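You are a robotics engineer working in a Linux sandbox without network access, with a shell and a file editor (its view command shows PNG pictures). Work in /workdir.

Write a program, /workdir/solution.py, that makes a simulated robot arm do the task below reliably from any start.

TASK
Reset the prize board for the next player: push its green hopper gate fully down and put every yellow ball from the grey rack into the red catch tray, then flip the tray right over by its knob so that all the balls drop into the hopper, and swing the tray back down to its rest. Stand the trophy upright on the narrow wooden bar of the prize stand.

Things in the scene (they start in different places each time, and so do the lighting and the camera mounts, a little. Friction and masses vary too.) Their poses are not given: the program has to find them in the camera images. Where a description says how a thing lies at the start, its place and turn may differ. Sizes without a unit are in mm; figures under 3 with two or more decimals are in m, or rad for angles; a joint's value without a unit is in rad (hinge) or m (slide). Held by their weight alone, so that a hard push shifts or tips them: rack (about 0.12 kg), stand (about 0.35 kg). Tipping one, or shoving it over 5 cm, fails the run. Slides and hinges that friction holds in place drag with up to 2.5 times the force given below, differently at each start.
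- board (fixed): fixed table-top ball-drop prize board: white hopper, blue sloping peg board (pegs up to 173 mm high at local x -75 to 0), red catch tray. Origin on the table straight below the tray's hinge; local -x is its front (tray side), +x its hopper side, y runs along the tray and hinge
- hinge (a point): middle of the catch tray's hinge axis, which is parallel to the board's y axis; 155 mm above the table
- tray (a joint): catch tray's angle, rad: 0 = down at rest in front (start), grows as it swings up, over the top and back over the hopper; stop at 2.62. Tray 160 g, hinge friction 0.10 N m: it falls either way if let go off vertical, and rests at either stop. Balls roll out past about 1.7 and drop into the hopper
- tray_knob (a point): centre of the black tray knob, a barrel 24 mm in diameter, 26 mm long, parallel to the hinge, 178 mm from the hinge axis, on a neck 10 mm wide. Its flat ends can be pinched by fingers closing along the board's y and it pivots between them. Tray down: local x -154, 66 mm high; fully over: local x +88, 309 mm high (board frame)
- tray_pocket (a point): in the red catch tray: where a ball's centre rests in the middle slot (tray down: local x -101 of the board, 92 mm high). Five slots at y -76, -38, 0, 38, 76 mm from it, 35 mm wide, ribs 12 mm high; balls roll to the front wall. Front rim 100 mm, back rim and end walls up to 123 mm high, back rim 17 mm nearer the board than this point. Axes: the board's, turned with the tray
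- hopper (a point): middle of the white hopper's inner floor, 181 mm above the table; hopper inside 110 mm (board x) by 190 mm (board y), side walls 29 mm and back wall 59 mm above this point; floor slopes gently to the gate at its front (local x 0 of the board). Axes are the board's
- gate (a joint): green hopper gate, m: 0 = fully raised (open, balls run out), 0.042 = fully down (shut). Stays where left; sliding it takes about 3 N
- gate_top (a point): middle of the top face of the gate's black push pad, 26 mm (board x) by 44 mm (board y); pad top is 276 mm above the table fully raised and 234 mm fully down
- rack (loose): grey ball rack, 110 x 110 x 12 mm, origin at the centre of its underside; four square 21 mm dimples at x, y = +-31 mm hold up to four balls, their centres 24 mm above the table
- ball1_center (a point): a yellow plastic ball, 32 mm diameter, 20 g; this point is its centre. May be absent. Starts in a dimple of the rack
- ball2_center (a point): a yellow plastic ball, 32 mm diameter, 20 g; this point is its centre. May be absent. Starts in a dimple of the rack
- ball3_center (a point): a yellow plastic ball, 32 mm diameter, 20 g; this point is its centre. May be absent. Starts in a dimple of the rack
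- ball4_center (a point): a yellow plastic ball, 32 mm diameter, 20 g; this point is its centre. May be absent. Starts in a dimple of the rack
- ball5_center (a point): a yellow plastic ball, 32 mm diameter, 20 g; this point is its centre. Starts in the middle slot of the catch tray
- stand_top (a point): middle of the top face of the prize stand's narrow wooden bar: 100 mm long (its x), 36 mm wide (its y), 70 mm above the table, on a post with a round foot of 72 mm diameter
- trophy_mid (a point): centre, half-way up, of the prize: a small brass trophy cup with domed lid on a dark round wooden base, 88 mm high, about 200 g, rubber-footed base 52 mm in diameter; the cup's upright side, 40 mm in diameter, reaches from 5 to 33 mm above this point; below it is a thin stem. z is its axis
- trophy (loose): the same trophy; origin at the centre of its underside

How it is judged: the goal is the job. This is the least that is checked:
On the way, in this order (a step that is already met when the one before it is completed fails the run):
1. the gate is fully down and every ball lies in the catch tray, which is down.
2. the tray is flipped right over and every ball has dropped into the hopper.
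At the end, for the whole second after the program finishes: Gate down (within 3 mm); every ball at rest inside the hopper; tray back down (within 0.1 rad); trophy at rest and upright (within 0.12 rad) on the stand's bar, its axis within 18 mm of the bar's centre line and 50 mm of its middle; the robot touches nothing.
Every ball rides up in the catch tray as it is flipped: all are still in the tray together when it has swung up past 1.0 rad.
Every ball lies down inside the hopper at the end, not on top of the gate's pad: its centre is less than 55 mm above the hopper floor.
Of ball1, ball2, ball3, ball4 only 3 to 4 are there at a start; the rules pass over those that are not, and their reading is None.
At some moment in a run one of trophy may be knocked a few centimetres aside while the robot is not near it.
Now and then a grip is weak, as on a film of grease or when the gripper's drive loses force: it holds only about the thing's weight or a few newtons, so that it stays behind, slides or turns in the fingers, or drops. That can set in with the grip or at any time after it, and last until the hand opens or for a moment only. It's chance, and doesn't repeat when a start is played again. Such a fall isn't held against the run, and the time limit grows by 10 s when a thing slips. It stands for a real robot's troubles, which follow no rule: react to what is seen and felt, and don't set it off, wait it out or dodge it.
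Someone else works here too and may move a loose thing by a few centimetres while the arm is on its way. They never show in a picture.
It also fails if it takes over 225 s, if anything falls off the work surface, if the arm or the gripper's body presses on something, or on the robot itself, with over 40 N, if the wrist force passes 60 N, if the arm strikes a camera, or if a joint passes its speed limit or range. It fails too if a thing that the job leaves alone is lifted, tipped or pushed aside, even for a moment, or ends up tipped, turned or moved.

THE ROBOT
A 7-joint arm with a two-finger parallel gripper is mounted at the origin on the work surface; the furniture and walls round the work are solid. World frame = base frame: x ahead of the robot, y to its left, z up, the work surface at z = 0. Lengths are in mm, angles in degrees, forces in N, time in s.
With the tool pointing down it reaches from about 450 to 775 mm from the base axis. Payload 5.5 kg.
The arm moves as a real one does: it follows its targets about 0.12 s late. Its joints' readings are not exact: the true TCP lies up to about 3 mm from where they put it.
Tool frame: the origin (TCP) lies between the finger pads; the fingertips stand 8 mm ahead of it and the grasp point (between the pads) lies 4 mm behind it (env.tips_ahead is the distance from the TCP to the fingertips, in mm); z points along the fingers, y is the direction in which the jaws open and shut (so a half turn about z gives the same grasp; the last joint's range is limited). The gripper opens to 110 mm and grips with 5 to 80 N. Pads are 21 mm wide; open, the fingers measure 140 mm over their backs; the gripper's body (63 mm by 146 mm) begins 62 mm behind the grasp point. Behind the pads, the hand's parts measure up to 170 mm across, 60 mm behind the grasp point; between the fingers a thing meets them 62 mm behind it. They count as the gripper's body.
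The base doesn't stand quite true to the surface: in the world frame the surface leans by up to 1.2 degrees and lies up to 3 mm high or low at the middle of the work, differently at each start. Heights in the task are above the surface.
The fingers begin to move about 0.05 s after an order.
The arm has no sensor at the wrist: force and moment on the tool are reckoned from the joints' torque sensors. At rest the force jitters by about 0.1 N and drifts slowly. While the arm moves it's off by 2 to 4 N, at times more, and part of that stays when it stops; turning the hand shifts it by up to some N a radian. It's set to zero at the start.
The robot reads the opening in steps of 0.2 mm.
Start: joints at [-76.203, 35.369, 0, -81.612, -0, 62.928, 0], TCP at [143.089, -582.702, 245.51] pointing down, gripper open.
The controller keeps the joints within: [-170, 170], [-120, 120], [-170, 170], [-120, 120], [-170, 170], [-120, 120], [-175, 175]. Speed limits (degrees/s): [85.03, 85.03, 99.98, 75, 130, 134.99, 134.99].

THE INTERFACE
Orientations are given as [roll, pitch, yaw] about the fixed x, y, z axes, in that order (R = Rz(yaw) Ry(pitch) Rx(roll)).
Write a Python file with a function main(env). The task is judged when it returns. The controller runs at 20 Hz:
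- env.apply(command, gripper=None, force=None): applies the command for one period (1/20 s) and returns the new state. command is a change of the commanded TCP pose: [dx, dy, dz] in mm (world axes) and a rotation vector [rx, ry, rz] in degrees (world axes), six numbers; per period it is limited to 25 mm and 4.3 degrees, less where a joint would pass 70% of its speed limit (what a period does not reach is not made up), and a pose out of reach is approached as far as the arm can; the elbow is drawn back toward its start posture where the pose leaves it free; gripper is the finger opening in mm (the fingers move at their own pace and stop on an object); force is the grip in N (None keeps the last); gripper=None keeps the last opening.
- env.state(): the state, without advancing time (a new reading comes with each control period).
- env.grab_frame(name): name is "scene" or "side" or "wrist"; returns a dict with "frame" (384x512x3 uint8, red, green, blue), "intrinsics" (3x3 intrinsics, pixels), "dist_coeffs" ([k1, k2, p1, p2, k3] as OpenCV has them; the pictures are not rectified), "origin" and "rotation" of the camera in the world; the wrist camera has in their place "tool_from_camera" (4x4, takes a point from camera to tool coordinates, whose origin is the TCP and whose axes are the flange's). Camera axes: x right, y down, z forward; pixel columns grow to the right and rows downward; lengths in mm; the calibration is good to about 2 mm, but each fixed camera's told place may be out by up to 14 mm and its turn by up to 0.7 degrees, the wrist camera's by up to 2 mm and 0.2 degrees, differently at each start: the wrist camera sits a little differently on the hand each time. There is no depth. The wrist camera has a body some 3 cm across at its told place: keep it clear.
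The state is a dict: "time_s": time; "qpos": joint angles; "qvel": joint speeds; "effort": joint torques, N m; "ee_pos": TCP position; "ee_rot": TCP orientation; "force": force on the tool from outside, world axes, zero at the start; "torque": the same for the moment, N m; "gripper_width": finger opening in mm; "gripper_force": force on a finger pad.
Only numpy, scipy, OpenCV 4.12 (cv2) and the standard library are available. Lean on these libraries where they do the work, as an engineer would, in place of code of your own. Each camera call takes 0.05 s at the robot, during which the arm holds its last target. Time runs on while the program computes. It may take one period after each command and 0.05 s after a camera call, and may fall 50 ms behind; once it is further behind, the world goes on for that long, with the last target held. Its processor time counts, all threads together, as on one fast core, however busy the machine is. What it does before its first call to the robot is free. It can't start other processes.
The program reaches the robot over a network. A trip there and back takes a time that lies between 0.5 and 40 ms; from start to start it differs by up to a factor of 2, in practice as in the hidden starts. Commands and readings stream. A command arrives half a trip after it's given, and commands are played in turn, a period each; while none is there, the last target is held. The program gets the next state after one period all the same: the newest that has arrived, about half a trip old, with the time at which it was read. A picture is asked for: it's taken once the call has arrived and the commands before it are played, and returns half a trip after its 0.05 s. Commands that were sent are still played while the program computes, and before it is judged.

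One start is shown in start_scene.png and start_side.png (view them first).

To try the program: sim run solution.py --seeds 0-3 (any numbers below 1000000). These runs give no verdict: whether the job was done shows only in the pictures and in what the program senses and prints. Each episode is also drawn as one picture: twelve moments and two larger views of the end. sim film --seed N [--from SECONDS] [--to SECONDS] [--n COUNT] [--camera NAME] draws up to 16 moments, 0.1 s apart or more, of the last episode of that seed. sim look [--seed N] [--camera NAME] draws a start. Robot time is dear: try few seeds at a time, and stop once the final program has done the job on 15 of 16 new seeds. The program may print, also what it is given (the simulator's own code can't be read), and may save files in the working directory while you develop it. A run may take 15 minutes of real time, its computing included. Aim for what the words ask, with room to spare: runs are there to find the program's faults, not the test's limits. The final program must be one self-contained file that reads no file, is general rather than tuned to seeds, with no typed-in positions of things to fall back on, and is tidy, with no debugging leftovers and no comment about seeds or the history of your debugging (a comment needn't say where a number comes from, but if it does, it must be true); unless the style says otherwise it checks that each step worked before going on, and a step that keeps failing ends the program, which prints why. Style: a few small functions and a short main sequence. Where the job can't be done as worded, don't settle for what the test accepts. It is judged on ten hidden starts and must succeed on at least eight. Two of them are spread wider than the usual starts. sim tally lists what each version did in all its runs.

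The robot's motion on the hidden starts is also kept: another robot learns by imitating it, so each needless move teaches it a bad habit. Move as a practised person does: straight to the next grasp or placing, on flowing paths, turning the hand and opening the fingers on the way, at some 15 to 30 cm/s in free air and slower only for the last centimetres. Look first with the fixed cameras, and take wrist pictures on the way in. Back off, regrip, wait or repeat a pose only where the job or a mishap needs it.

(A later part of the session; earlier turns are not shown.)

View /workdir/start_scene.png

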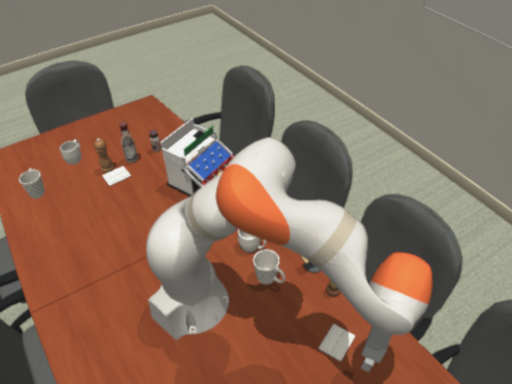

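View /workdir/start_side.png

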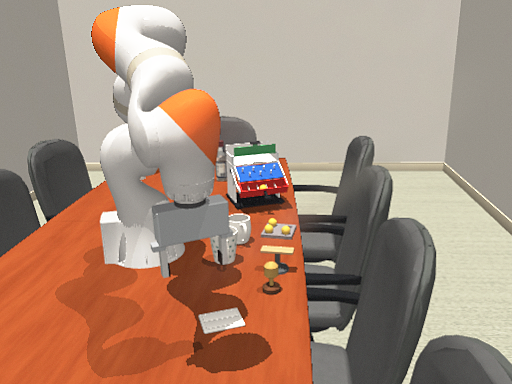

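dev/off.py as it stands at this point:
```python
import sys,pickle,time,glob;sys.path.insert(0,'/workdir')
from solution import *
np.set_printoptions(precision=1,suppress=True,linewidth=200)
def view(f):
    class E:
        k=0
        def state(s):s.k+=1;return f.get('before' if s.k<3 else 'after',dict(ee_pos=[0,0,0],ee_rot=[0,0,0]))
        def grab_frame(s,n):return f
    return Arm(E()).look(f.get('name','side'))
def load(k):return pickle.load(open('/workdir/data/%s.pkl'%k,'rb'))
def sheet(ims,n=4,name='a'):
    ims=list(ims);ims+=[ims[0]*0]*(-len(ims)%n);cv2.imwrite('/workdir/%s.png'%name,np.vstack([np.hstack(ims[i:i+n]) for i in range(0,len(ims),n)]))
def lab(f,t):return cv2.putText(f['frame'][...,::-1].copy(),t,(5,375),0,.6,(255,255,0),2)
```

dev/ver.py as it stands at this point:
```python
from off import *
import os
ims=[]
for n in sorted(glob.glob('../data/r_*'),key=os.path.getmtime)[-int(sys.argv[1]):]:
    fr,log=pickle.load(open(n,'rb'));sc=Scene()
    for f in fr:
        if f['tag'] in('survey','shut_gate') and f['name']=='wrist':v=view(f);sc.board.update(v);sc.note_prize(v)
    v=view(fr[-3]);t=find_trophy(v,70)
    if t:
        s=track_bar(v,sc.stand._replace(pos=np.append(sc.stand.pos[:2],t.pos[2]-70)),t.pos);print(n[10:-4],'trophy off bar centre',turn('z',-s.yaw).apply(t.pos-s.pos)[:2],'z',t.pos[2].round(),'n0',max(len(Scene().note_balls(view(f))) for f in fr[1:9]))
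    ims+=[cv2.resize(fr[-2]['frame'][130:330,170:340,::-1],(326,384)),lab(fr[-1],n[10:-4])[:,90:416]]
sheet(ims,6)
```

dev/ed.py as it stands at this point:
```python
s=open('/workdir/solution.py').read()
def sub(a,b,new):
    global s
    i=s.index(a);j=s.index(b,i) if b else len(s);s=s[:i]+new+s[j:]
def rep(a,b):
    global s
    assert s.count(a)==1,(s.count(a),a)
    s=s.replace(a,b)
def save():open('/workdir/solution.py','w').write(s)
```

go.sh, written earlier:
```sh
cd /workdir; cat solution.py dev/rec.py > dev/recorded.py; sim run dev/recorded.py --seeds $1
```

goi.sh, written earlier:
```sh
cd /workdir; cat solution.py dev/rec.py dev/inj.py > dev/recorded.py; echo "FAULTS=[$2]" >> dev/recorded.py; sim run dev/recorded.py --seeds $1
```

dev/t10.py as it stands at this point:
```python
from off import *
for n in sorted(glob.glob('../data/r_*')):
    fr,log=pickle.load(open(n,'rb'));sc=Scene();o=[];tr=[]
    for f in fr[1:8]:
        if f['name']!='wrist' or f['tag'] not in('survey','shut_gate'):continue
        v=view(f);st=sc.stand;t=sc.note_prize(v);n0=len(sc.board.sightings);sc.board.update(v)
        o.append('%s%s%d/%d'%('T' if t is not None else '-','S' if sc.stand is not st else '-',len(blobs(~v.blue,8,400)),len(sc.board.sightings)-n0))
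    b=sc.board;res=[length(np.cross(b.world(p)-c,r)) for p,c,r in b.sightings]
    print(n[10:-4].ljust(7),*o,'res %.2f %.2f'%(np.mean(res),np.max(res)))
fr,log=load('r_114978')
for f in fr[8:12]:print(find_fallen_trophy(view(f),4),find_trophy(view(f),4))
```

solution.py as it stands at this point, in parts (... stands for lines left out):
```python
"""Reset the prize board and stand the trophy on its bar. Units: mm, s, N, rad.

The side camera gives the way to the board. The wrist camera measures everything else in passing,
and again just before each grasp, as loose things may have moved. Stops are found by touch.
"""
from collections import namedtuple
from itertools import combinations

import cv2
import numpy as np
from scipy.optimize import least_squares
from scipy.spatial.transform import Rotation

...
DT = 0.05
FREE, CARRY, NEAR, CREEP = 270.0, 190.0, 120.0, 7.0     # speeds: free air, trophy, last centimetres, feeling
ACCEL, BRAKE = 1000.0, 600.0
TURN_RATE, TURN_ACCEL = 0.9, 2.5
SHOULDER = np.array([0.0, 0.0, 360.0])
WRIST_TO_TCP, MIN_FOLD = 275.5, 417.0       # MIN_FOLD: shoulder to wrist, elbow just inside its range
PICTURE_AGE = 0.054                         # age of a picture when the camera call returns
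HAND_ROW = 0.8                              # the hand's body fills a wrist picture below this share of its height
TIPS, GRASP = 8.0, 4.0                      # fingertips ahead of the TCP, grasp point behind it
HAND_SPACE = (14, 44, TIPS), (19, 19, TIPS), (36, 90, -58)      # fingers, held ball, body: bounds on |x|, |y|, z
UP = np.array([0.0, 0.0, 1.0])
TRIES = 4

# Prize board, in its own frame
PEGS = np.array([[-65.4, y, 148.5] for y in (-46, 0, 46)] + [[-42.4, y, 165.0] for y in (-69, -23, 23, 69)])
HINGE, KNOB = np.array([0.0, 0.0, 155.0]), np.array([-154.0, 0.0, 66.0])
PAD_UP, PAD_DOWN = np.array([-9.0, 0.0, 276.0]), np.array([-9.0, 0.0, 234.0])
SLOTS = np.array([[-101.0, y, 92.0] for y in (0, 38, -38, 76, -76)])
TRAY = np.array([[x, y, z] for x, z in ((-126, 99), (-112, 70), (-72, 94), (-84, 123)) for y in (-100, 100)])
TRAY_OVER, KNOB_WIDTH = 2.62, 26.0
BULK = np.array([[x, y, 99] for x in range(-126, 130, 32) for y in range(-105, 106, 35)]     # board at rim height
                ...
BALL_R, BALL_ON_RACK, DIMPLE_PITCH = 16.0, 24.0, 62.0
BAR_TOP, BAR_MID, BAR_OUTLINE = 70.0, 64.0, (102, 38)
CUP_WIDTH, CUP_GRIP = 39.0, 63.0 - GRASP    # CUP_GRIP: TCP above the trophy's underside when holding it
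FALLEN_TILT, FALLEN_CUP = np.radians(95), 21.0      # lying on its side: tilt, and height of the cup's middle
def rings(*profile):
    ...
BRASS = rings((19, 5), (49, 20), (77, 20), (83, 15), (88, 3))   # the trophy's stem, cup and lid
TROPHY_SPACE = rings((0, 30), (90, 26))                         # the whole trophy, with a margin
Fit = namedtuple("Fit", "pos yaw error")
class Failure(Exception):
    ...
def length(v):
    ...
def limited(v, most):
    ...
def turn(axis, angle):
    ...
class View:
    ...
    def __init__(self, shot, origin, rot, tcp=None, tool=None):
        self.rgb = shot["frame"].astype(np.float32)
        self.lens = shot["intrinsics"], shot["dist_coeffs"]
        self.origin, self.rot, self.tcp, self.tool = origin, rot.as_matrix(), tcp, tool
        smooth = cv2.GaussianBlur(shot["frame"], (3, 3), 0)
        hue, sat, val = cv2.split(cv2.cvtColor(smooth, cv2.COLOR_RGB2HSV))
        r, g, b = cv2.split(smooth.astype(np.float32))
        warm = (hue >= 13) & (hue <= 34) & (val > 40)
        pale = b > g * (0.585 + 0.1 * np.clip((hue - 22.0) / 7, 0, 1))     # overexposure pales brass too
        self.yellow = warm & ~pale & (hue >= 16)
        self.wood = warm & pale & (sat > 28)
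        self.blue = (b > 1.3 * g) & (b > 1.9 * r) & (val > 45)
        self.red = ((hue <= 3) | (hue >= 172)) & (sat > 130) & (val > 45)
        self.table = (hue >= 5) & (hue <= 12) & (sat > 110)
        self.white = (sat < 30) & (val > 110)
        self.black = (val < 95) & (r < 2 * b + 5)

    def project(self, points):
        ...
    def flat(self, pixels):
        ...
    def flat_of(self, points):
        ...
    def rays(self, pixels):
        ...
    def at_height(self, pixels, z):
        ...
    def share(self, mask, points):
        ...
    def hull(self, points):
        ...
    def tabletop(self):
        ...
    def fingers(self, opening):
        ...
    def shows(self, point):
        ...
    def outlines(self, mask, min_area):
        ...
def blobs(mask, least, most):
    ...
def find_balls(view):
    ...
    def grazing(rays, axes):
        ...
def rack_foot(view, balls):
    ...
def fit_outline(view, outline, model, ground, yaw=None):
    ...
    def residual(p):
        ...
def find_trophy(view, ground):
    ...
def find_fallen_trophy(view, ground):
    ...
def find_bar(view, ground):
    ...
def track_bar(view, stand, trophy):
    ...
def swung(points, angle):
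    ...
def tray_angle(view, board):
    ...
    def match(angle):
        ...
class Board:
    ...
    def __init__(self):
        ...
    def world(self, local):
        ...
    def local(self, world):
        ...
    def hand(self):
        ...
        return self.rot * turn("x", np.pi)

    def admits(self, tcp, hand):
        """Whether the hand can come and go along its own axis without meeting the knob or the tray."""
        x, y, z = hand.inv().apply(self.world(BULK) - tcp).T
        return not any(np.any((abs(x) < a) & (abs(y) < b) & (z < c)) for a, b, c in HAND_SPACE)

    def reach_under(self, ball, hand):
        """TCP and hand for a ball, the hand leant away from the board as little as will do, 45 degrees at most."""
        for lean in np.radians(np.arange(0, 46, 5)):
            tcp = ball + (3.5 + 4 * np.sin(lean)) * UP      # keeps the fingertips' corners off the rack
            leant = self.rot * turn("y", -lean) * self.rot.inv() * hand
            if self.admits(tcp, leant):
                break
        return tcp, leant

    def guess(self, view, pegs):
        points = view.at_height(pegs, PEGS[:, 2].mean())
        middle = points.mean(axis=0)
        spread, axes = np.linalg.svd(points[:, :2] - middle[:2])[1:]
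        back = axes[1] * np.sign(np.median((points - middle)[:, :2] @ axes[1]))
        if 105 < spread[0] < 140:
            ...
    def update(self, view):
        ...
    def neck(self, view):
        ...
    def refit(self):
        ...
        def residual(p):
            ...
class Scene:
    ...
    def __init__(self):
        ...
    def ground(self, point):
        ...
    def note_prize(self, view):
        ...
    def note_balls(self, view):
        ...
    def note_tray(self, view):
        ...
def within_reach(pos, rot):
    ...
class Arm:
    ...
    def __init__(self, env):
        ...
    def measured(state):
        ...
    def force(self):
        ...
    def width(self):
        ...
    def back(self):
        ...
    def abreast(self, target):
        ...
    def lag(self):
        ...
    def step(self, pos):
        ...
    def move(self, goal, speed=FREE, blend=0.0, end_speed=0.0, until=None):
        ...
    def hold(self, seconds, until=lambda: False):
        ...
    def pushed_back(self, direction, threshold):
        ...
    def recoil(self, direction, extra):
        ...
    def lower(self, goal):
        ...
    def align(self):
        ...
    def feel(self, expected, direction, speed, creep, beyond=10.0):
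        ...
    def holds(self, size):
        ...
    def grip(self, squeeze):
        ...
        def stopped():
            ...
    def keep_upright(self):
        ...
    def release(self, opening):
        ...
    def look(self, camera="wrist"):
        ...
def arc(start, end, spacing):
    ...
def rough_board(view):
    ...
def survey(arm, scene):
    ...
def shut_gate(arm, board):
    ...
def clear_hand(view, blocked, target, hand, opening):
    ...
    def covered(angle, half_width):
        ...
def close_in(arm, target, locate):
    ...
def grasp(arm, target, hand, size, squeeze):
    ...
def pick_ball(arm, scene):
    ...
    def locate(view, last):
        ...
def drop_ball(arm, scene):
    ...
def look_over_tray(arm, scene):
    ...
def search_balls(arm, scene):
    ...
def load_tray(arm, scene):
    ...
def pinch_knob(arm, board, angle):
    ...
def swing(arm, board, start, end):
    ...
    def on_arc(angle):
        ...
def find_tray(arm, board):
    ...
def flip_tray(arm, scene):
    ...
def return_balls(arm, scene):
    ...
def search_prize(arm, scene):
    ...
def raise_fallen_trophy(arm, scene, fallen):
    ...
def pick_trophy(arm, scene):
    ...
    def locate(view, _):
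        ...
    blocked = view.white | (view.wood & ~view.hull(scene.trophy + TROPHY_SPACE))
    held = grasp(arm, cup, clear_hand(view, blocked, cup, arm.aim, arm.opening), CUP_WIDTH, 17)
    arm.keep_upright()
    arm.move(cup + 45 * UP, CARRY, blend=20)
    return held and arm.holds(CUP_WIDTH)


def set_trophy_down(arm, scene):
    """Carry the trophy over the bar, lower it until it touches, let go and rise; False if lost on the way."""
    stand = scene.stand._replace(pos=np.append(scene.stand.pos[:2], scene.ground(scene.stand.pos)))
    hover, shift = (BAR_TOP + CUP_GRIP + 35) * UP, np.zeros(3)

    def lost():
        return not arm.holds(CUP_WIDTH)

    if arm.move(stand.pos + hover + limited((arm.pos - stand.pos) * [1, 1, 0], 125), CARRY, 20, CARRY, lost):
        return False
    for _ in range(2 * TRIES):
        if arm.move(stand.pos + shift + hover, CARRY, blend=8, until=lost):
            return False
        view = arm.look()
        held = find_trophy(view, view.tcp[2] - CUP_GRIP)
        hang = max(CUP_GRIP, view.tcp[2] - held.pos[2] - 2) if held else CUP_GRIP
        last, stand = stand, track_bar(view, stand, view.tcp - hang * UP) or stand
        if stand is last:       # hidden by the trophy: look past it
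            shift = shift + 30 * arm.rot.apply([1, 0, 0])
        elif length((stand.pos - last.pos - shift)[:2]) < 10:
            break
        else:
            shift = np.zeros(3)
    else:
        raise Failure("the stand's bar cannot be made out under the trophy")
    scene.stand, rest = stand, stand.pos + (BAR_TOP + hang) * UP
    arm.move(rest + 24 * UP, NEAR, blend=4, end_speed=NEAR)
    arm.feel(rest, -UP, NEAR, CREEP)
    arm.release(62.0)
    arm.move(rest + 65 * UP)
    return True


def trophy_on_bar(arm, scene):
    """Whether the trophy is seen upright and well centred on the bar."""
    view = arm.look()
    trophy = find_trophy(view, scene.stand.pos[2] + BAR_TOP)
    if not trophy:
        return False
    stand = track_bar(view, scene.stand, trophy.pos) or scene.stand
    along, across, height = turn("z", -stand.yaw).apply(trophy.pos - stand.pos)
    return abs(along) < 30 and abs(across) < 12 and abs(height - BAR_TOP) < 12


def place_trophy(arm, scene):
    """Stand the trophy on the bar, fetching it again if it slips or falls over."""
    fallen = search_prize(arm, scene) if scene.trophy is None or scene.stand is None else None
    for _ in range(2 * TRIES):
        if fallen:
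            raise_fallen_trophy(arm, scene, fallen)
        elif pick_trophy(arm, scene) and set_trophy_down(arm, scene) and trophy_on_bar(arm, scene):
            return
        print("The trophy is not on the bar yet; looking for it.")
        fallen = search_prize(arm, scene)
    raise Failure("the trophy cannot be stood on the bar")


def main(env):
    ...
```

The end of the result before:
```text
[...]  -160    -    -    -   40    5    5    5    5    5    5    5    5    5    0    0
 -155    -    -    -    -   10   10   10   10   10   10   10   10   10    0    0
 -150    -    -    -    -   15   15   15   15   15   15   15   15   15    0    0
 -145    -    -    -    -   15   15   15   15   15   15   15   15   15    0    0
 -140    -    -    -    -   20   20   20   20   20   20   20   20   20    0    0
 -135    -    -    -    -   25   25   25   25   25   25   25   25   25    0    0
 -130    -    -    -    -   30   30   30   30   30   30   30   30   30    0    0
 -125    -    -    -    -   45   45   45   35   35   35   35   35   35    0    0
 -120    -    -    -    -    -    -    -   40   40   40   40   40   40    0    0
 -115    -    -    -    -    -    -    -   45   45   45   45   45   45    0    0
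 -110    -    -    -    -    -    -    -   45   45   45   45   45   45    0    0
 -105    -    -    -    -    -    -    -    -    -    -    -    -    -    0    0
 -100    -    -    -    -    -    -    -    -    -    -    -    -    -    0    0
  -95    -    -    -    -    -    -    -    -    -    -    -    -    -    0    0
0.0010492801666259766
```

```bash
cd /workdir; sim look --help; time sim look --seed 203 --camera side
```

```text
usage: sim look [-h] [--seed SEED] [--camera CAMERA]

options:
  -h, --help       show this help message and exit
  --seed SEED
  --camera CAMERA
picture: /workdir/pics/look_18.png

real	0m1.824s
user	0m0.048s
sys	0m0.008s
```

```bash
cd /workdir; mkdir -p data/looks; for s in 203 104 101 $(seq 300 379); do p=$(sim look --seed $s --camera side | sed 's/.*picture: //'); cp $p data/looks/$s.png; done; cd dev; python3 - <<'E'
from off import *
fr,log=load('r_115722');f0=fr[0];R=[]
for n in sorted(glob.glob('../data/looks/*.png')):
    im=cv2.imread(n);
    if not R:print(im.shape)
    k=im.shape[1]/512;K=np.array(f0['intrinsics'],float).copy();K[:2]*=k
    v=view(dict(f0,frame=im[...,::-1].copy(),intrinsics=K,dist_coeffs=np.zeros(5)))
    bl=blobs(v.blue,100,np.inf)[0]
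    ys=blobs(v.yellow,8*k*k,110*k*k);ys=[p for p in ys if abs(p[0]-bl[0])<90*k and p[1]>bl[1]];ys.sort(key=lambda p:p[1])
    if len(ys)<2:continue
    t=v.at_height(ys[0],96)[0];b=v.at_height(ys[1],24)[0]
    R.append((round(-101+b[1]-t[1]),round(b[0]-t[0]),n[-7:-4]))
print(sorted(R,reverse=True))
E
```

```text
(384, 512, 3)
(384, 512, 3)
Traceback (most recent call last):
  File "<stdin>", line 8, in <module>
IndexError: index 0 is out of bounds for axis 0 with size 0
```

```bash
cd /workdir/dev; python3 - <<'E'
from off import *
fr,log=load('r_115722');f0=fr[0];R=[]
for n in sorted(glob.glob('../data/looks/*.png')):
    im=cv2.imread(n)
    v=view(dict(f0,frame=im[...,::-1].copy()))
    bl=blobs(v.blue,100,np.inf)
    if not len(bl):print('noblue',n);continue
    bl=bl[0]
    ys=blobs(v.yellow,8,110);ys=[p for p in ys if abs(p[0]-bl[0])<90 and p[1]>bl[1]];ys.sort(key=lambda p:p[1])
    if len(ys)<2:print('few',n);continue
    t=v.at_height(ys[0],96)[0];b=v.at_height(ys[1],24)[0]
    R.append((round(-101+b[1]-t[1]),round(b[0]-t[0]),n[-7:-4]))
print(sorted(R,reverse=True))
sheet([cv2.imread('../data/looks/%d.png'%s) for s in (203,104,101)],3)
E
```

View /workdir/a.png

```text
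few ../data/looks/101.png
few ../data/looks/300.png
few ../data/looks/301.png
few ../data/looks/302.png
few ../data/looks/305.png
few ../data/looks/308.png
few ../data/looks/309.png
few ../data/looks/310.png
few ../data/looks/315.png
few ../data/looks/317.png
noblue ../data/looks/318.png
few ../data/looks/321.png
few ../data/looks/330.png
few ../data/looks/331.png
few ../data/looks/333.png
few ../data/looks/335.png
few ../data/looks/338.png
few ../data/looks/345.png
few ../data/looks/351.png
few ../data/looks/354.png
few ../data/looks/355.png
few ../data/looks/356.png
few ../data/looks/359.png
few ../data/looks/364.png
few ../data/looks/370.png
few ../data/looks/373.png
few ../data/looks/376.png
few ../data/looks/379.png
[(-212, 22, '306'), (-213, 51, '371'), (-215, -25, '337'), (-218, 3, '360'), (-220, 54, '348'), (-223, 97, '203'), (-230, -4, '316'), (-238, 95, '339'), (-244, 51, '344'), (-244, 26, '334'), (-246, 48, '304'), (-247, 1, '311'), (-247, -18, '372'), (-253, 7, '328'), (-256, 22, '378'), (-259, 6, '323'), (-262, 121, '362'), (-263, 60, '375'), (-266, 22, '326'), (-281, 15, '350'), (-291, 1, '353'), (-293, 48, '332'), (-305, 6, '341'), (-313, 4, '369'), (-314, 35, '319'), (-315, 108, '342'), (-327, 104, '357'), (-330, 28, '314'), (-331, 55, '349'), (-332, 5, '340'), (-332, -15, '358'), (-335, 113, '361'), (-337, -33, '343'), (-341, -35, '329'), (-342, 52, '324'), (-344, 42, '336'), (-352, 127, '346'), (-364, -40, '325'), (-369, 8, '313'), (-372, 53, '374'), (-380, 40, '377'), (-383, 7, '312'), (-393, 31, '367'), (-397, 17, '365'), (-405, 29, '347'), (-412, 18, '303'), (-413, 69, '322'), (-420, 95, '366'), (-432, 82, '368'), (-436, -9, '352'), (-442, 61, '363'), (-448, -11, '327'), (-459, 100, '104'), (-490, 32, '307'), (-511, 17, '320')]
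```

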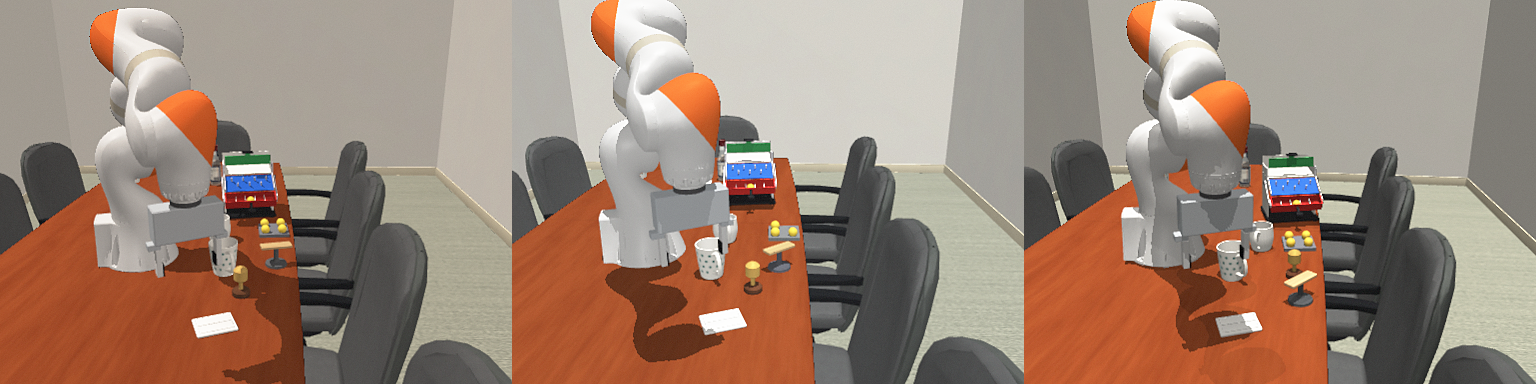

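```bash
cd /workdir; p=$(sim look --seed 318 --camera scene | sed 's/.*picture: //'); cd dev; python3 - $p <<'E'
from off import *
fr,log=load('r_115722');f0=fr[0];R=[];A=[]
for n in sorted(glob.glob('../data/looks/*.png')):
    im=cv2.imread(n)
    v=view(dict(f0,frame=im[...,::-1].copy()))
    _,_,st,c=cv2.connectedComponentsWithStats(v.blue.astype(np.uint8),connectivity=4);A.append((int(st[1:,4].max()) if len(st)>1 else 0,n[-7:-4]))
    bl=blobs(v.blue,100,np.inf)
    if not len(bl):continue
    bl=bl[0]
    _,_,st,c=cv2.connectedComponentsWithStats(v.yellow.astype(np.uint8))
    ys=sorted([np.array([p[0],s[1]]) for p,s in zip(c[1:],st[1:]) if s[4]>8 and abs(p[0]-bl[0])<90 and p[1]>bl[1]],key=lambda p:p[1])
    if len(ys)<2:print('few',n);continue
    t=v.at_height(ys[0],108)[0];b=v.at_height(ys[1],40)[0]
    R.append((round(-101+b[1]-t[1]),round(b[0]-t[0]),n[-7:-4]))
print(sorted(R,reverse=True));print(sorted(A)[:12])
sheet([cv2.imread('../data/looks/318.png'),cv2.imread(sys.argv[1])]+[cv2.imread('../data/looks/%s.png'%a[1]) for a in sorted(A)[1:5]],3)
E
```

View /workdir/a.png

```text
[(-175, 43, '203'), (-178, 28, '337'), (-193, 77, '356'), (-197, 86, '360'), (-199, 24, '306'), (-204, 57, '348'), (-205, 52, '371'), (-207, 9, '311'), (-208, 87, '362'), (-217, 40, '339'), (-226, 53, '344'), (-226, 11, '321'), (-229, 11, '316'), (-233, 119, '304'), (-235, 27, '334'), (-236, 11, '328'), (-238, 90, '326'), (-241, 9, '101'), (-245, 56, '309'), (-245, 40, '378'), (-247, -19, '372'), (-249, -45, '350'), (-251, -2, '336'), (-253, 80, '369'), (-253, 50, '335'), (-254, 61, '375'), (-256, 55, '342'), (-257, 6, '323'), (-260, -20, '305'), (-261, 35, '354'), (-264, 61, '361'), (-273, -29, '317'), (-275, 88, '319'), (-277, 60, '330'), (-279, 50, '332'), (-279, 4, '353'), (-279, -25, '314'), (-282, 88, '345'), (-282, 79, '313'), (-285, 14, '340'), (-286, -8, '324'), (-294, 16, '315'), (-296, 8, '341'), (-306, 47, '359'), (-309, 105, '300'), (-309, -27, '343'), (-310, 48, '357'),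 (-311, 69, '310'), (-312, 63, '331'), (-315, 73, '349'), (-315, 17, '374'), (-320, 133, '346'), (-321, 52, '358'), (-327, 118, '364'), (-336, -34, '329'), (-338, 15, '322'), (-340, -39, '355'), (-341, 72, '370'), (-341, -49, '301'), (-345, 108, '347'), (-352, 26, '365'), (-354, 45, '377'), (-355, 31, '325'), (-356, 105, '351'), (-361, 53, '104'), (-362, 80, '333'), (-370, 80, '312'), (-370, 60, '327'), (-371, 75, '373'), (-372, 5, '308'), (-383, -8, '379'), (-384, 33, '367'), (-394, -21, '338'), (-400, 56, '376'), (-402, 19, '303'), (-403, 98, '366'), (-407, 94, '307'), (-413, 54, '302'), (-425, 69, '352'), (-428, 82, '368'), (-439, 61, '363'), (-450, -43, '320')]
[(5, '318'), (498, '320'), (514, '333'), (531, '346'), (535, '370'), (546, '367'), (551, '377'), (555, '307'), (563, '301'), (566, '325'), (571, '375'), (572, '311')]
```

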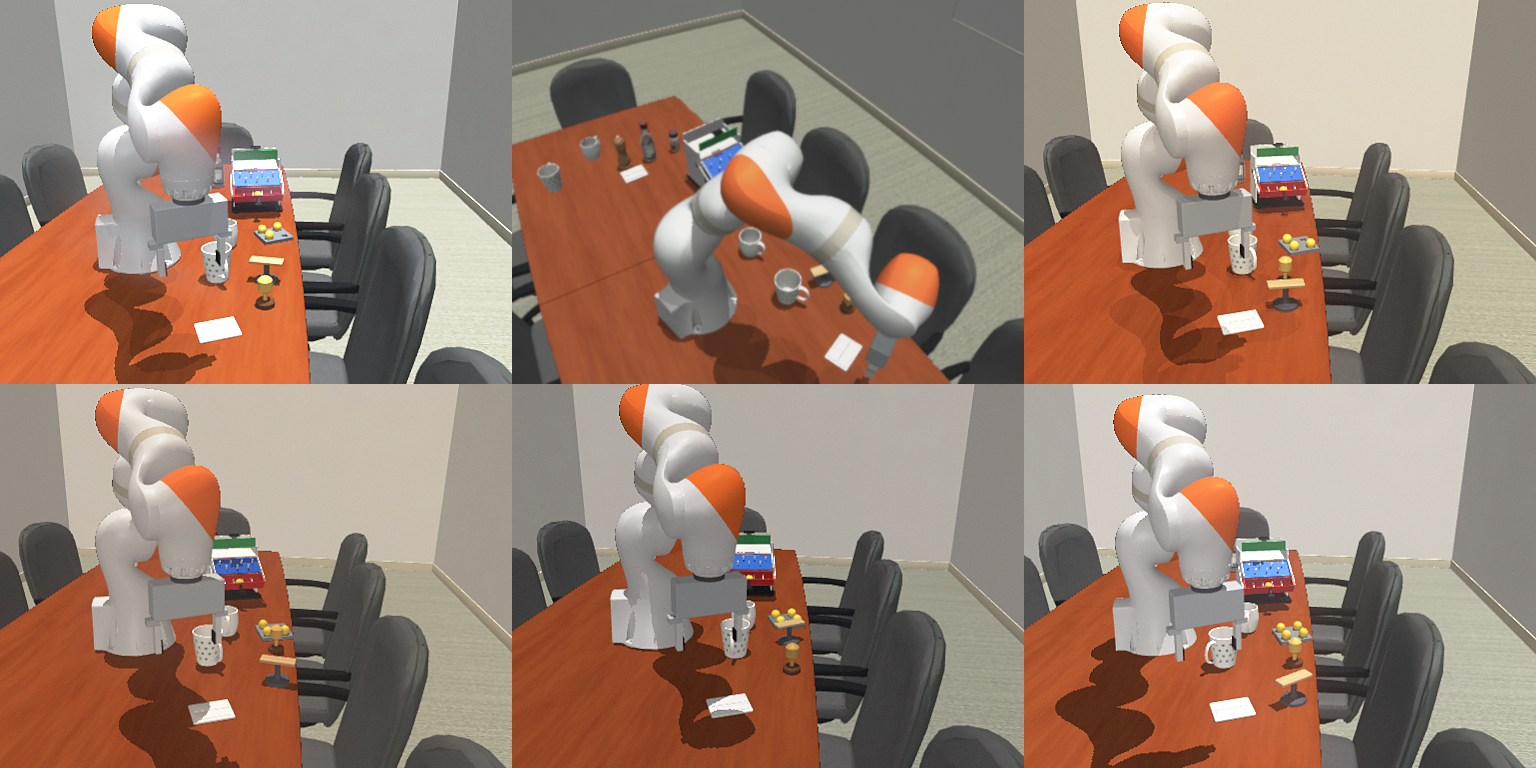

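```bash
cd /workdir; python3 -c "
import cv2,numpy as np
im=cv2.GaussianBlur(cv2.imread('data/looks/318.png'),(3,3),0);print(im[172:182:3,240:275:8,::-1].tolist())"; sh dev/go.sh 203; sh dev/go.sh 337; sh dev/go.sh 318; cd dev; python3 ver.py 3
```

View /workdir/a.png

```text
[[[177, 209, 252], [136, 168, 240], [142, 194, 255], [141, 201, 255], [166, 212, 252]], [[148, 170, 231], [145, 197, 255], [150, 202, 255], [146, 201, 255], [136, 160, 233]], [[136, 188, 252], [142, 198, 255], [167, 193, 243], [148, 203, 255], [147, 201, 255]], [[139, 198, 255], [142, 202, 255], [133, 165, 242], [149, 204, 255], [148, 204, 255]]]
seed 203: ran (48.73 s, 0.05 s of it while the program computed)
  peaks (forces smoothed over 0.04 s; joint_speed as a share of its limit): {'wrist_N': 27.37, 'joint_speed': 0.68}; upsets: ['trophy knocked at 20.5 s', 'trophy was moved 23 mm at 37.2 s']
  printed:
    Done.
    rec 115722 ended at 43.6417 max|F| (30, 'return_balls/flip_tray/swing/feel/recoil') max q7 141.0 min q4 -119.0
seed 203 drawn, picture: /workdir/pics/film_56_203.png
1 run
seed 337: ran (43.66 s, 0.05 s of it while the program computed)
  peaks (forces smoothed over 0.04 s; joint_speed as a share of its limit): {'wrist_N': 26.5, 'joint_speed': 0.5}
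  printed:
    Done.
    rec 110219 ended at 37.8583 max|F| (30, 'return_balls/flip_tray/swing/feel/recoil') max q7 130.0 min q4 -119.0
seed 337 drawn, picture: /workdir/pics/film_57_337.png
1 run
seed 318: ran (43.71 s)
  peaks (forces smoothed over 0.04 s; joint_speed as a share of its limit): {'wrist_N': 26.85, 'joint_speed': 0.48}; upsets: ['trophy knocked at 26.9 s']
  printed:
    Done.
    rec 120307 ended at 38.075 max|F| (31, 'return_balls/flip_tray/pinch_knob/grasp/grip/hold') max q7 146.0 min q4 -116.0
seed 318 drawn, picture: /workdir/pics/film_58_318.png
1 run
115722 trophy off bar centre [ 0.1 -0.7] z 73.0 n0 4
110219 trophy off bar centre [0.1 2.2] z 76.0 n0 4
120307 trophy off bar centre [-0.9 -0.3] z 70.0 n0 3
```

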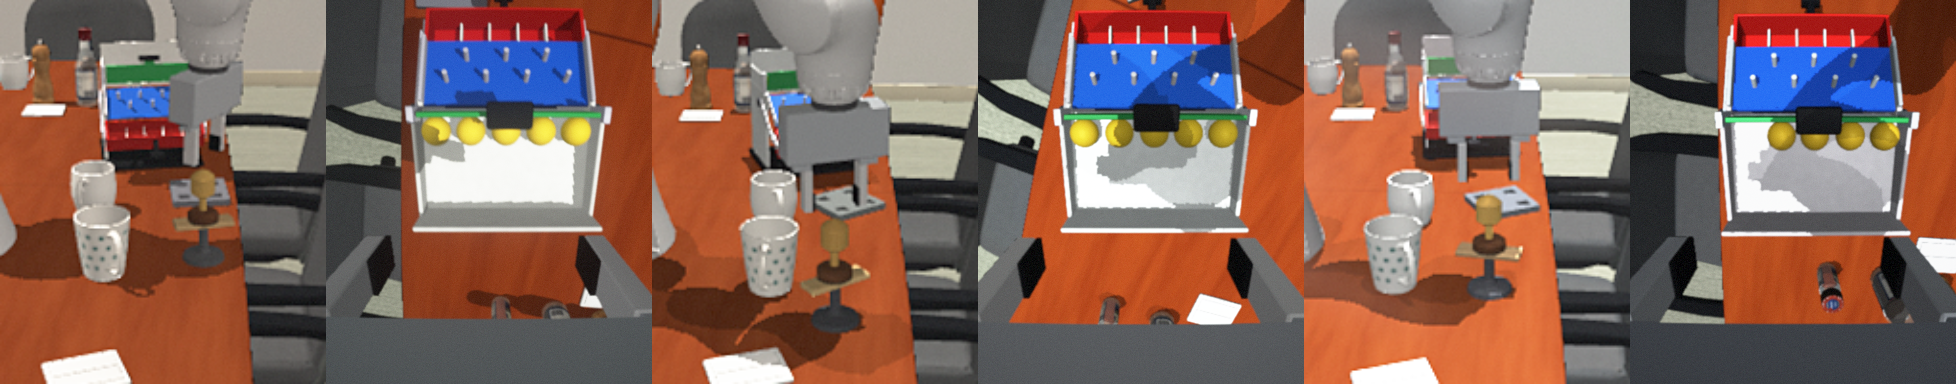

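```bash
cd /workdir; sim tally | tail -2; cd dev; cat > fits.py <<'E'
from off import *
o={}
for n in sorted(glob.glob('../data/r_*')+glob.glob('../data/old/r_*')):
    fr,log=pickle.load(open(n,'rb'));b=Board()
    for f in fr:
        if f['name']=='wrist' and f['tag'] in('survey','shut_gate'):b.update(view(f))
    r=rough_board(view(fr[0]))
    if b.pos is not None:o[n]=np.r_[b.world(KNOB),len(b.sightings),[np.nan]*2 if r is None else (r-b.world(PEGS.mean(0)))[:2]]
pickle.dump(o,open(sys.argv[1],'wb'))
E
python3 fits.py f0.pkl; python3 - <<'E'
from ed import *
rep('''        self.blue = (b > 1.3 * g) & (b > 1.9 * r) & (val > 45)
''','''        self.blue = ((b > 1.3 * g) & (b > 1.9 * r) & (val > 45)) | ((b > 250) & (r < 160))     # also under glare
''')
save()
E
python3 fits.py f1.pkl; python3 - <<'E'
from off import *
a,b=[pickle.load(open(f,'rb')) for f in('f0.pkl','f1.pkl')]
for k in a:print(k[-10:-4],(b[k]-a[k])[:4],a[k][4:],b[k][4:])
fr,log=load('r_115722')
for l in log:
    if 'pick_ball' in l[4] and l[3]['time_s']<10.5 and round(l[3]['time_s']*20)%2==0:print('%.2f'%l[3]['time_s'],l[3]['ee_pos'],l[3]['ee_rot'],l[3]['force'],l[3]['gripper_width'].__round__(1),l[4][-24:])
w=[f for f in fr if f['tag'] in('close_in','set_trophy_down','trophy_on_bar')]
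sheet([cv2.resize(lab(f,'%.1f %s'%(f['after']['time_s'],f['tag'])),(400,300)) for f in w[:2]+w[-6:]],4)
E
```

View /workdir/a.png

```text
version 19, dev/recorded.py: 3 runs, on seeds 203,318,337; peak wrist force 27 N, highest fall 48 mm, largest shift of a thing to be left alone 2 mm
The program as it stands hasn't run.
100685 [0. 0. 0. 0.] [ -4.  -26.6] [ -4.  -26.6]
102472 [0. 0. 0. 0.] [-24.3 -50. ] [-24.3 -50. ]
103369 [0. 0. 0. 0.] [-10.5 -13.5] [-10.5 -13.5]
109808 [0. 0. 0. 0.] [ 8.4 -0.3] [ 8.4 -0.3]
111569 [-0.1  0.  -0.4  0. ] [-30.6 -36.9] [-30.5 -36.7]
114978 [-0.1  0.1 -0.5  0. ] [-12.3 -26.8] [-12.4 -26.9]
123229 [0. 0. 0. 0.] [ 5.1 16.1] [ 5.1 16.1]
123336 [0. 0. 0. 0.] [-4.5 27.3] [-4.5 27.3]
125064 [-0.   0.  -0.1  0. ] [-8.1 17.6] [-8.3 17.9]
126088 [ 0.1  0.  -0.3  0. ] [-26.2 -64.7] [-26.2 -64.7]
126690 [0. 0. 0. 0.] [-23.9 -29.6] [-23.9 -29.4]
129555 [-0.1  0.  -0.3  0. ] [ -6.8 -69.1] [ -6.7 -69.2]
130069 [ 0.1 -0.  -0.1  0. ] [-11.4 -53.7] [-11.4 -53.8]
131467 [-0.   0.  -0.3  0. ] [ -9.7 -86.3] [ -9.7 -86.4]
135244 [ 0.   0.  -0.3  0. ] [ -7.  -23.2] [ -7.1 -23.3]
136122 [-0.   0.  -0.3  0. ] [ -6.1 -41.1] [ -6.1 -41.2]
_86736 [0. 0. 0. 0.] [ -3.7 -90.4] [ -3.7 -90.4]
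_91501 [0. 0. 0. 0.] [-1.2 32.9] [-1.2 32.9]
_94305 [ 0.   0.  -0.2  0. ] [-16.9   0. ] [-17.1   0.8]
108449 [-0.   0.  -0.3  0. ] [-13.2  38.5] [-13.8  38.1]
110219 [ 0.1  0.  -0.3  0. ] [ -23.7 -119.3] [ -23.7 -119.4]
113670 [ 0.   0.  -0.2  0. ] [-22.9 -73.7] [-22.9 -73.9]
115572 [0. 0. 0. 0.] [-32.9 -91.6] [-32.9 -91.5]
115722 [0. 0. 0. 0.] [  8.1 -16.5] [  8.1 -16.5]
120307 [-0.   0.  -0.1  0. ] [nan nan] [-21.9 -55.9]
126843 [-0.1  0.  -0.4  0. ] [  1.7 -68.4] [  1.1 -68.4]
131790 [-0.1  0.  -0.3  0. ] [-17.8 -56.9] [-17.8 -57. ]
136333 [0. 0. 0. 0.] [ -20.4 -123.6] [ -20.4 -123.6]
7.03 [419.9 314.5 257. ] [179.5   0.3  84.8] [-2.3  1.5 -2.3] 0.5 /pick_ball/close_in/move
7.08 [420.  314.2 264.3] [179.5   0.2  84.9] [-2.4  3.  -0. ] 7.3 /pick_ball/close_in/move
7.12 [420.2 313.2 270.8] [179.5  -0.1  84.9] [-2.6  3.   0.4] 23.2 /pick_ball/close_in/move
7.17 [420.6 311.  275.7] [179.5  -0.8  84.9] [-1.4  3.1 -0.4] 39.9 /pick_ball/close_in/move
7.22 [421.1 307.7 278.7] [179.5  -1.8  84.9] [-1.9  3.5  0.6] 46.5 /pick_ball/close_in/move
7.28 [421.8 303.2 279.5] [179.5  -3.1  84.9] [-2.2  3.4  0.3] 48.6 /pick_ball/close_in/move
7.33 [422.7 297.5 278.1] [179.5  -4.8  85. ] [-1.9  2.8  0.2] 49.6 /pick_ball/close_in/move
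7.38 [423.8 290.8 274.5] [179.5  -6.4  85. ] [-2.1  2.9  0.8] 49.9 /pick_ball/close_in/move
7.42 [425.1 282.9 268.7] [179.5  -8.1  85. ] [-2.9  0.6  0.6] 49.9 /pick_ball/close_in/move
7.47 [426.4 274.3 261.1] [179.6  -9.6  85. ] [-2.1  0.3 -0.4] 50.1 /pick_ball/close_in/move
7.53 [427.9 265.1 252.3] [179.6 -10.9  85. ] [-2.2  1.6  0.1] 50.1 /pick_ball/close_in/move
7.58 [429.4 255.7 243.2] [179.5 -12.   85. ] [-3.3  1.6 -1.8] 50.1 /pick_ball/close_in/move
7.62 [430.9 246.2 233.7] [179.5 -12.9  85. ] [-2.4  2.1 -1. ] 50.1 /pick_ball/close_in/move
7.67 [432.4 236.7 224.4] [179.5 -13.7  85. ] [-2.4  1.5 -0.4] 50.1 /pick_ball/close_in/move
7.72 [434.  227.2 214.9] [179.5 -14.2  85. ] [-1.7  2.6 -0. ] 50.1 /pick_ball/close_in/move
7.78 [435.5 217.7 205.5] [179.5 -14.5  85. ] [-3.1  1.2 -0.9] 50.1 /pick_ball/close_in/move
7.83 [437.  208.2 196. ] [179.5 -14.6  85. ] [-2.1  2.2 -1.3] 50.1 /pick_ball/close_in/move
7.88 [438.5 198.7 186.5] [179.5 -14.6  85. ] [-1.8  0.9  0.8] 50.1 /pick_ball/close_in/move
7.92 [440.  189.3 177. ] [179.5 -14.7  85. ] [-1.5  1.8 -0.5] 50.1 /pick_ball/close_in/move
7.97 [441.5 179.8 167.5] [179.4 -14.7  85. ] [-2.1  0.5 -1.2] 50.1 /pick_ball/close_in/move
8.09 [443.9 162.1 150. ] [179.5 -14.6  84.9] [-2.  -1.6 -1.7] 50.1 /pick_ball/close_in/move
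8.19 [446.2 152.9 136.5] [179.4 -14.2  85. ] [-2.9  0.9  1.6] 50.1 /pick_ball/close_in/move
8.29 [448.6 145.1 114.2] [179.5 -12.6  84.9] [-2.3 -0.4  0.1] 50.1 /pick_ball/close_in/move
8.50 [451.6 139.5  79.5] [179.5  -8.8  85. ] [-0.8  2.8  1.2] 50.1 ck_ball/grasp/lower/move
8.60 [452.4 139.   68.4] [179.5  -9.3  85. ] [ -1.7 -10.8   6.7] 50.1 ck_ball/grasp/lower/move
8.70 [452.7 140.5  56.5] [179.5  -9.6  84.9] [-2.2  0.2 -0.8] 50.1 ck_ball/grasp/lower/move
8.80 [453.  141.9  44.7] [179.5  -9.7  84.9] [-2.7  1.2 -1.6] 50.1 ck_ball/grasp/lower/move
8.90 [453.1 143.   34.8] [179.5  -9.7  84.9] [-2.6  1.  -1.9] 50.1 ck_ball/grasp/lower/move
9.00 [453.1 143.5  29.9] [179.5  -9.7  84.9] [-2.7  1.1 -2. ] 50.1 ck_ball/grasp/lower/hold
9.10 [453.2 143.7  28.7] [179.5  -9.7  84.9] [-1.8  0.6 -1.3] 50.1 ick_ball/grasp/grip/hold
9.20 [453.3 143.7  28.5] [179.5  -9.7  84.9] [-2.   0.6 -1.4] 31.2 ick_ball/grasp/grip/hold
9.30 [453.3 143.7  28.5] [179.5  -9.7  84.9] [-1.9  0.8 -2.1] 31.0 load_tray/pick_ball/move
9.40 [453.1 143.1  31.5] [179.5  -9.7  84.9] [-2.   1.6 -3.3] 31.0 load_tray/pick_ball/move
9.50 [452.7 141.2  42.7] [179.5  -9.7  84.9] [-2.2  1.  -4.1] 31.0 load_tray/pick_ball/move
9.60 [452.4 137.7  62.4] [179.5  -9.7  84.9] [-1.1  1.1 -3.1] 31.0 load_tray/pick_ball/move
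```

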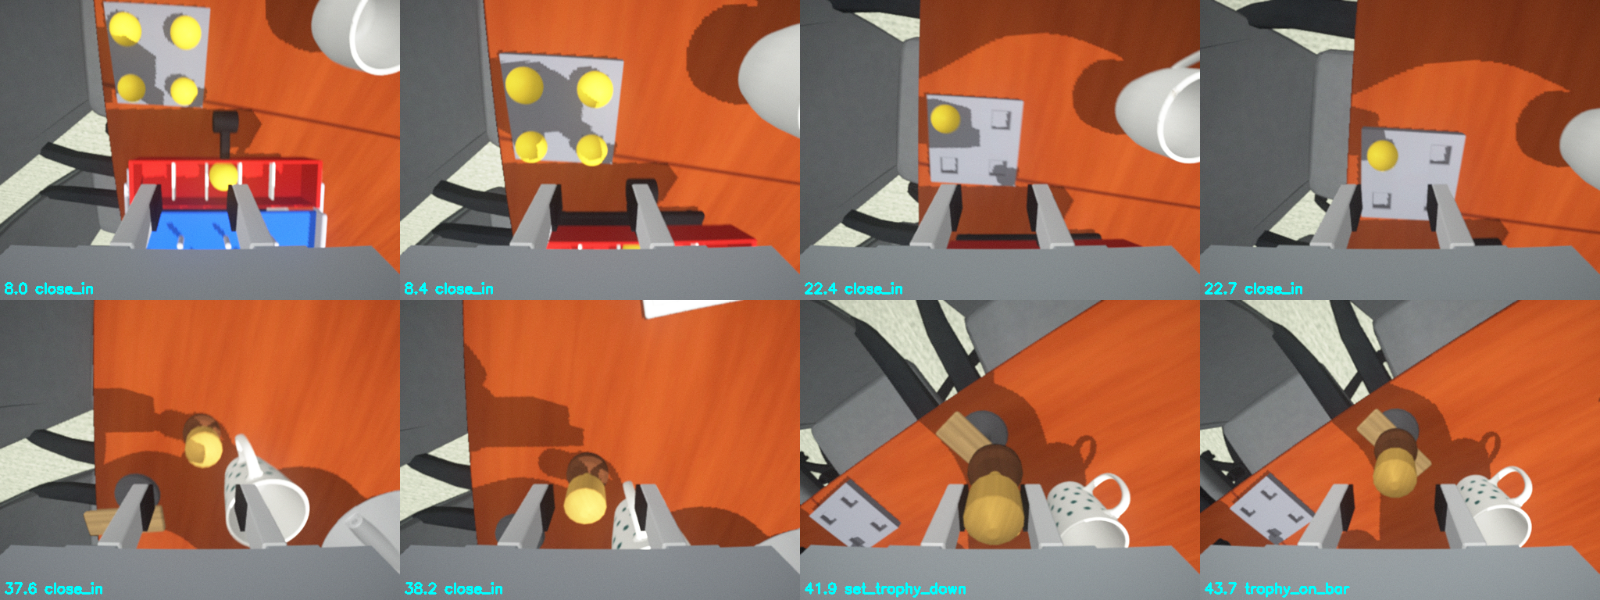

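```bash
cd /workdir/dev && python3 - <<'E'
from ed import *
rep('''HAND_SPACE = (14, 44, TIPS), (19, 19, TIPS), (36, 90, -58)      # fingers, held ball, body: bounds on |x|, |y|, z
''','''HAND_SPACE = (18, 45, TIPS), (36, 90, -58)  # fingers and body, with margins: bounds on tool |x|, |y| and z
''')
rep('from itertools import combinations','from itertools import combinations, product')
sub('    def reach_under','    def guess','''    def reach_under(self, ball, hand):
        """TCP and hand for a ball, the hand leant and twisted away from the board as little as will do."""
        for lean, twist in np.radians(sorted(product(range(0, 41, 5), (0, -12, 12, -24, 24)), key=length)):
            tcp = ball + (3.5 + 4 * np.sin(lean)) * UP      # keeps the fingertips' corners off the rack
            leant = self.rot * turn("zy", [twist, -lean]) * self.rot.inv() * hand
            if self.admits(tcp, leant):
                break
        return tcp, leant

''')
save()
E
python3 - <<'E'
from off import *
b=Board();b.pos=np.zeros(3);b.rot=Rotation.identity()
Y=list(range(0,100,10))+[130,200]
print('     ',*['%7d'%y for y in Y])
for x in range(-190,-110,4):
    r=[]
    for y in Y:
        t,h=b.reach_under(np.array([x,y,24.]),b.hand());e=(h*b.hand().inv()).as_euler('zyx',degrees=True).round();r.append('%3d/%3d'%(-e[1],e[0]) if b.admits(t,h) else '      -')
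    print('%5d'%x,*r)
t0=time.time();b.reach_under(np.array([-150,0,24.]),b.hand());print(time.time()-t0)
E
cat goi.sh
```

```text
            0      10      20      30      40      50      60      70      80      90     130     200
 -190   0/  0   0/  0   0/  0   0/  0   0/  0   0/  0   0/  0   0/  0   0/  0   0/  0   0/  0   0/  0
 -186   0/  0   0/  0   0/  0   0/  0   0/  0   0/  0   0/  0   0/  0   0/  0   0/  0   0/  0   0/  0
 -182   5/  0   5/  0   5/  0   5/  0   5/  0   5/  0   0/  0   0/  0   0/  0   0/  0   0/  0   0/  0
 -178  10/  0  10/  0  10/  0  10/  0  10/  0  10/  0   0/  0   0/  0   0/  0   0/  0   0/  0   0/  0
 -174  20/  0  20/  0  15/-12  15/-12  10/-12   5/-12   0/  0   0/  0   0/  0   0/  0   0/  0   0/  0
 -170  25/  0  25/  0  25/  0  20/-12  15/-12  15/-12   0/  0   0/  0   0/  0   0/  0   0/  0   0/  0
 -166  35/  0  35/  0  35/  0  30/-12  25/-12  20/-12   0/  0   0/  0   0/  0   0/  0   0/  0   0/  0
 -162       -       -  40/-12  35/-12  20/-24  25/-12   0/  0   0/  0   0/  0   0/  0   0/  0   0/  0
 -158       -       -       -  35/-24  30/-24  20/-24   5/  0   5/  0   5/  0   5/  0   5/  0   0/  0
 -154       -       -       -       -  35/-24  25/-24  10/  0  10/  0  10/  0  10/  0  10/  0   0/  0
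 -150       -       -       -       -  40/-24  35/-24  15/  0  15/  0  15/  0  15/  0  15/  0   0/  0
 -146       -       -       -       -       -  40/-24  15/  0  15/  0  15/  0  15/  0  15/  0   0/  0
 -142       -       -       -       -       -       -  20/  0  20/  0  20/  0  20/  0  15/-12   0/  0
 -138       -       -       -       -       -       -  25/  0  25/  0  25/  0  25/  0  20/-12   0/  0
 -134       -       -       -       -       -       -  25/  0  25/  0  25/  0  25/  0  20/-12   0/  0
 -130       -       -       -       -       -       -  30/  0  30/  0  30/  0  30/  0  25/-12   0/  0
 -126       -       -       -       -       -       -  35/  0  35/  0  35/  0  35/  0  30/-12   0/  0
 -122       -       -       -       -       -       -       -       -       -       -  35/  0   0/  0
 -118       -       -       -       -       -       -       -       -       -       -  35/-12   0/  0
 -114       -       -       -       -       -       -       -       -       -       -  40/-12   0/  0
0.004659891128540039
cd /workdir; cat solution.py dev/rec.py dev/inj.py > dev/recorded.py; echo "FAULTS=[$2]" >> dev/recorded.py; sim run dev/recorded.py --seeds $1
```

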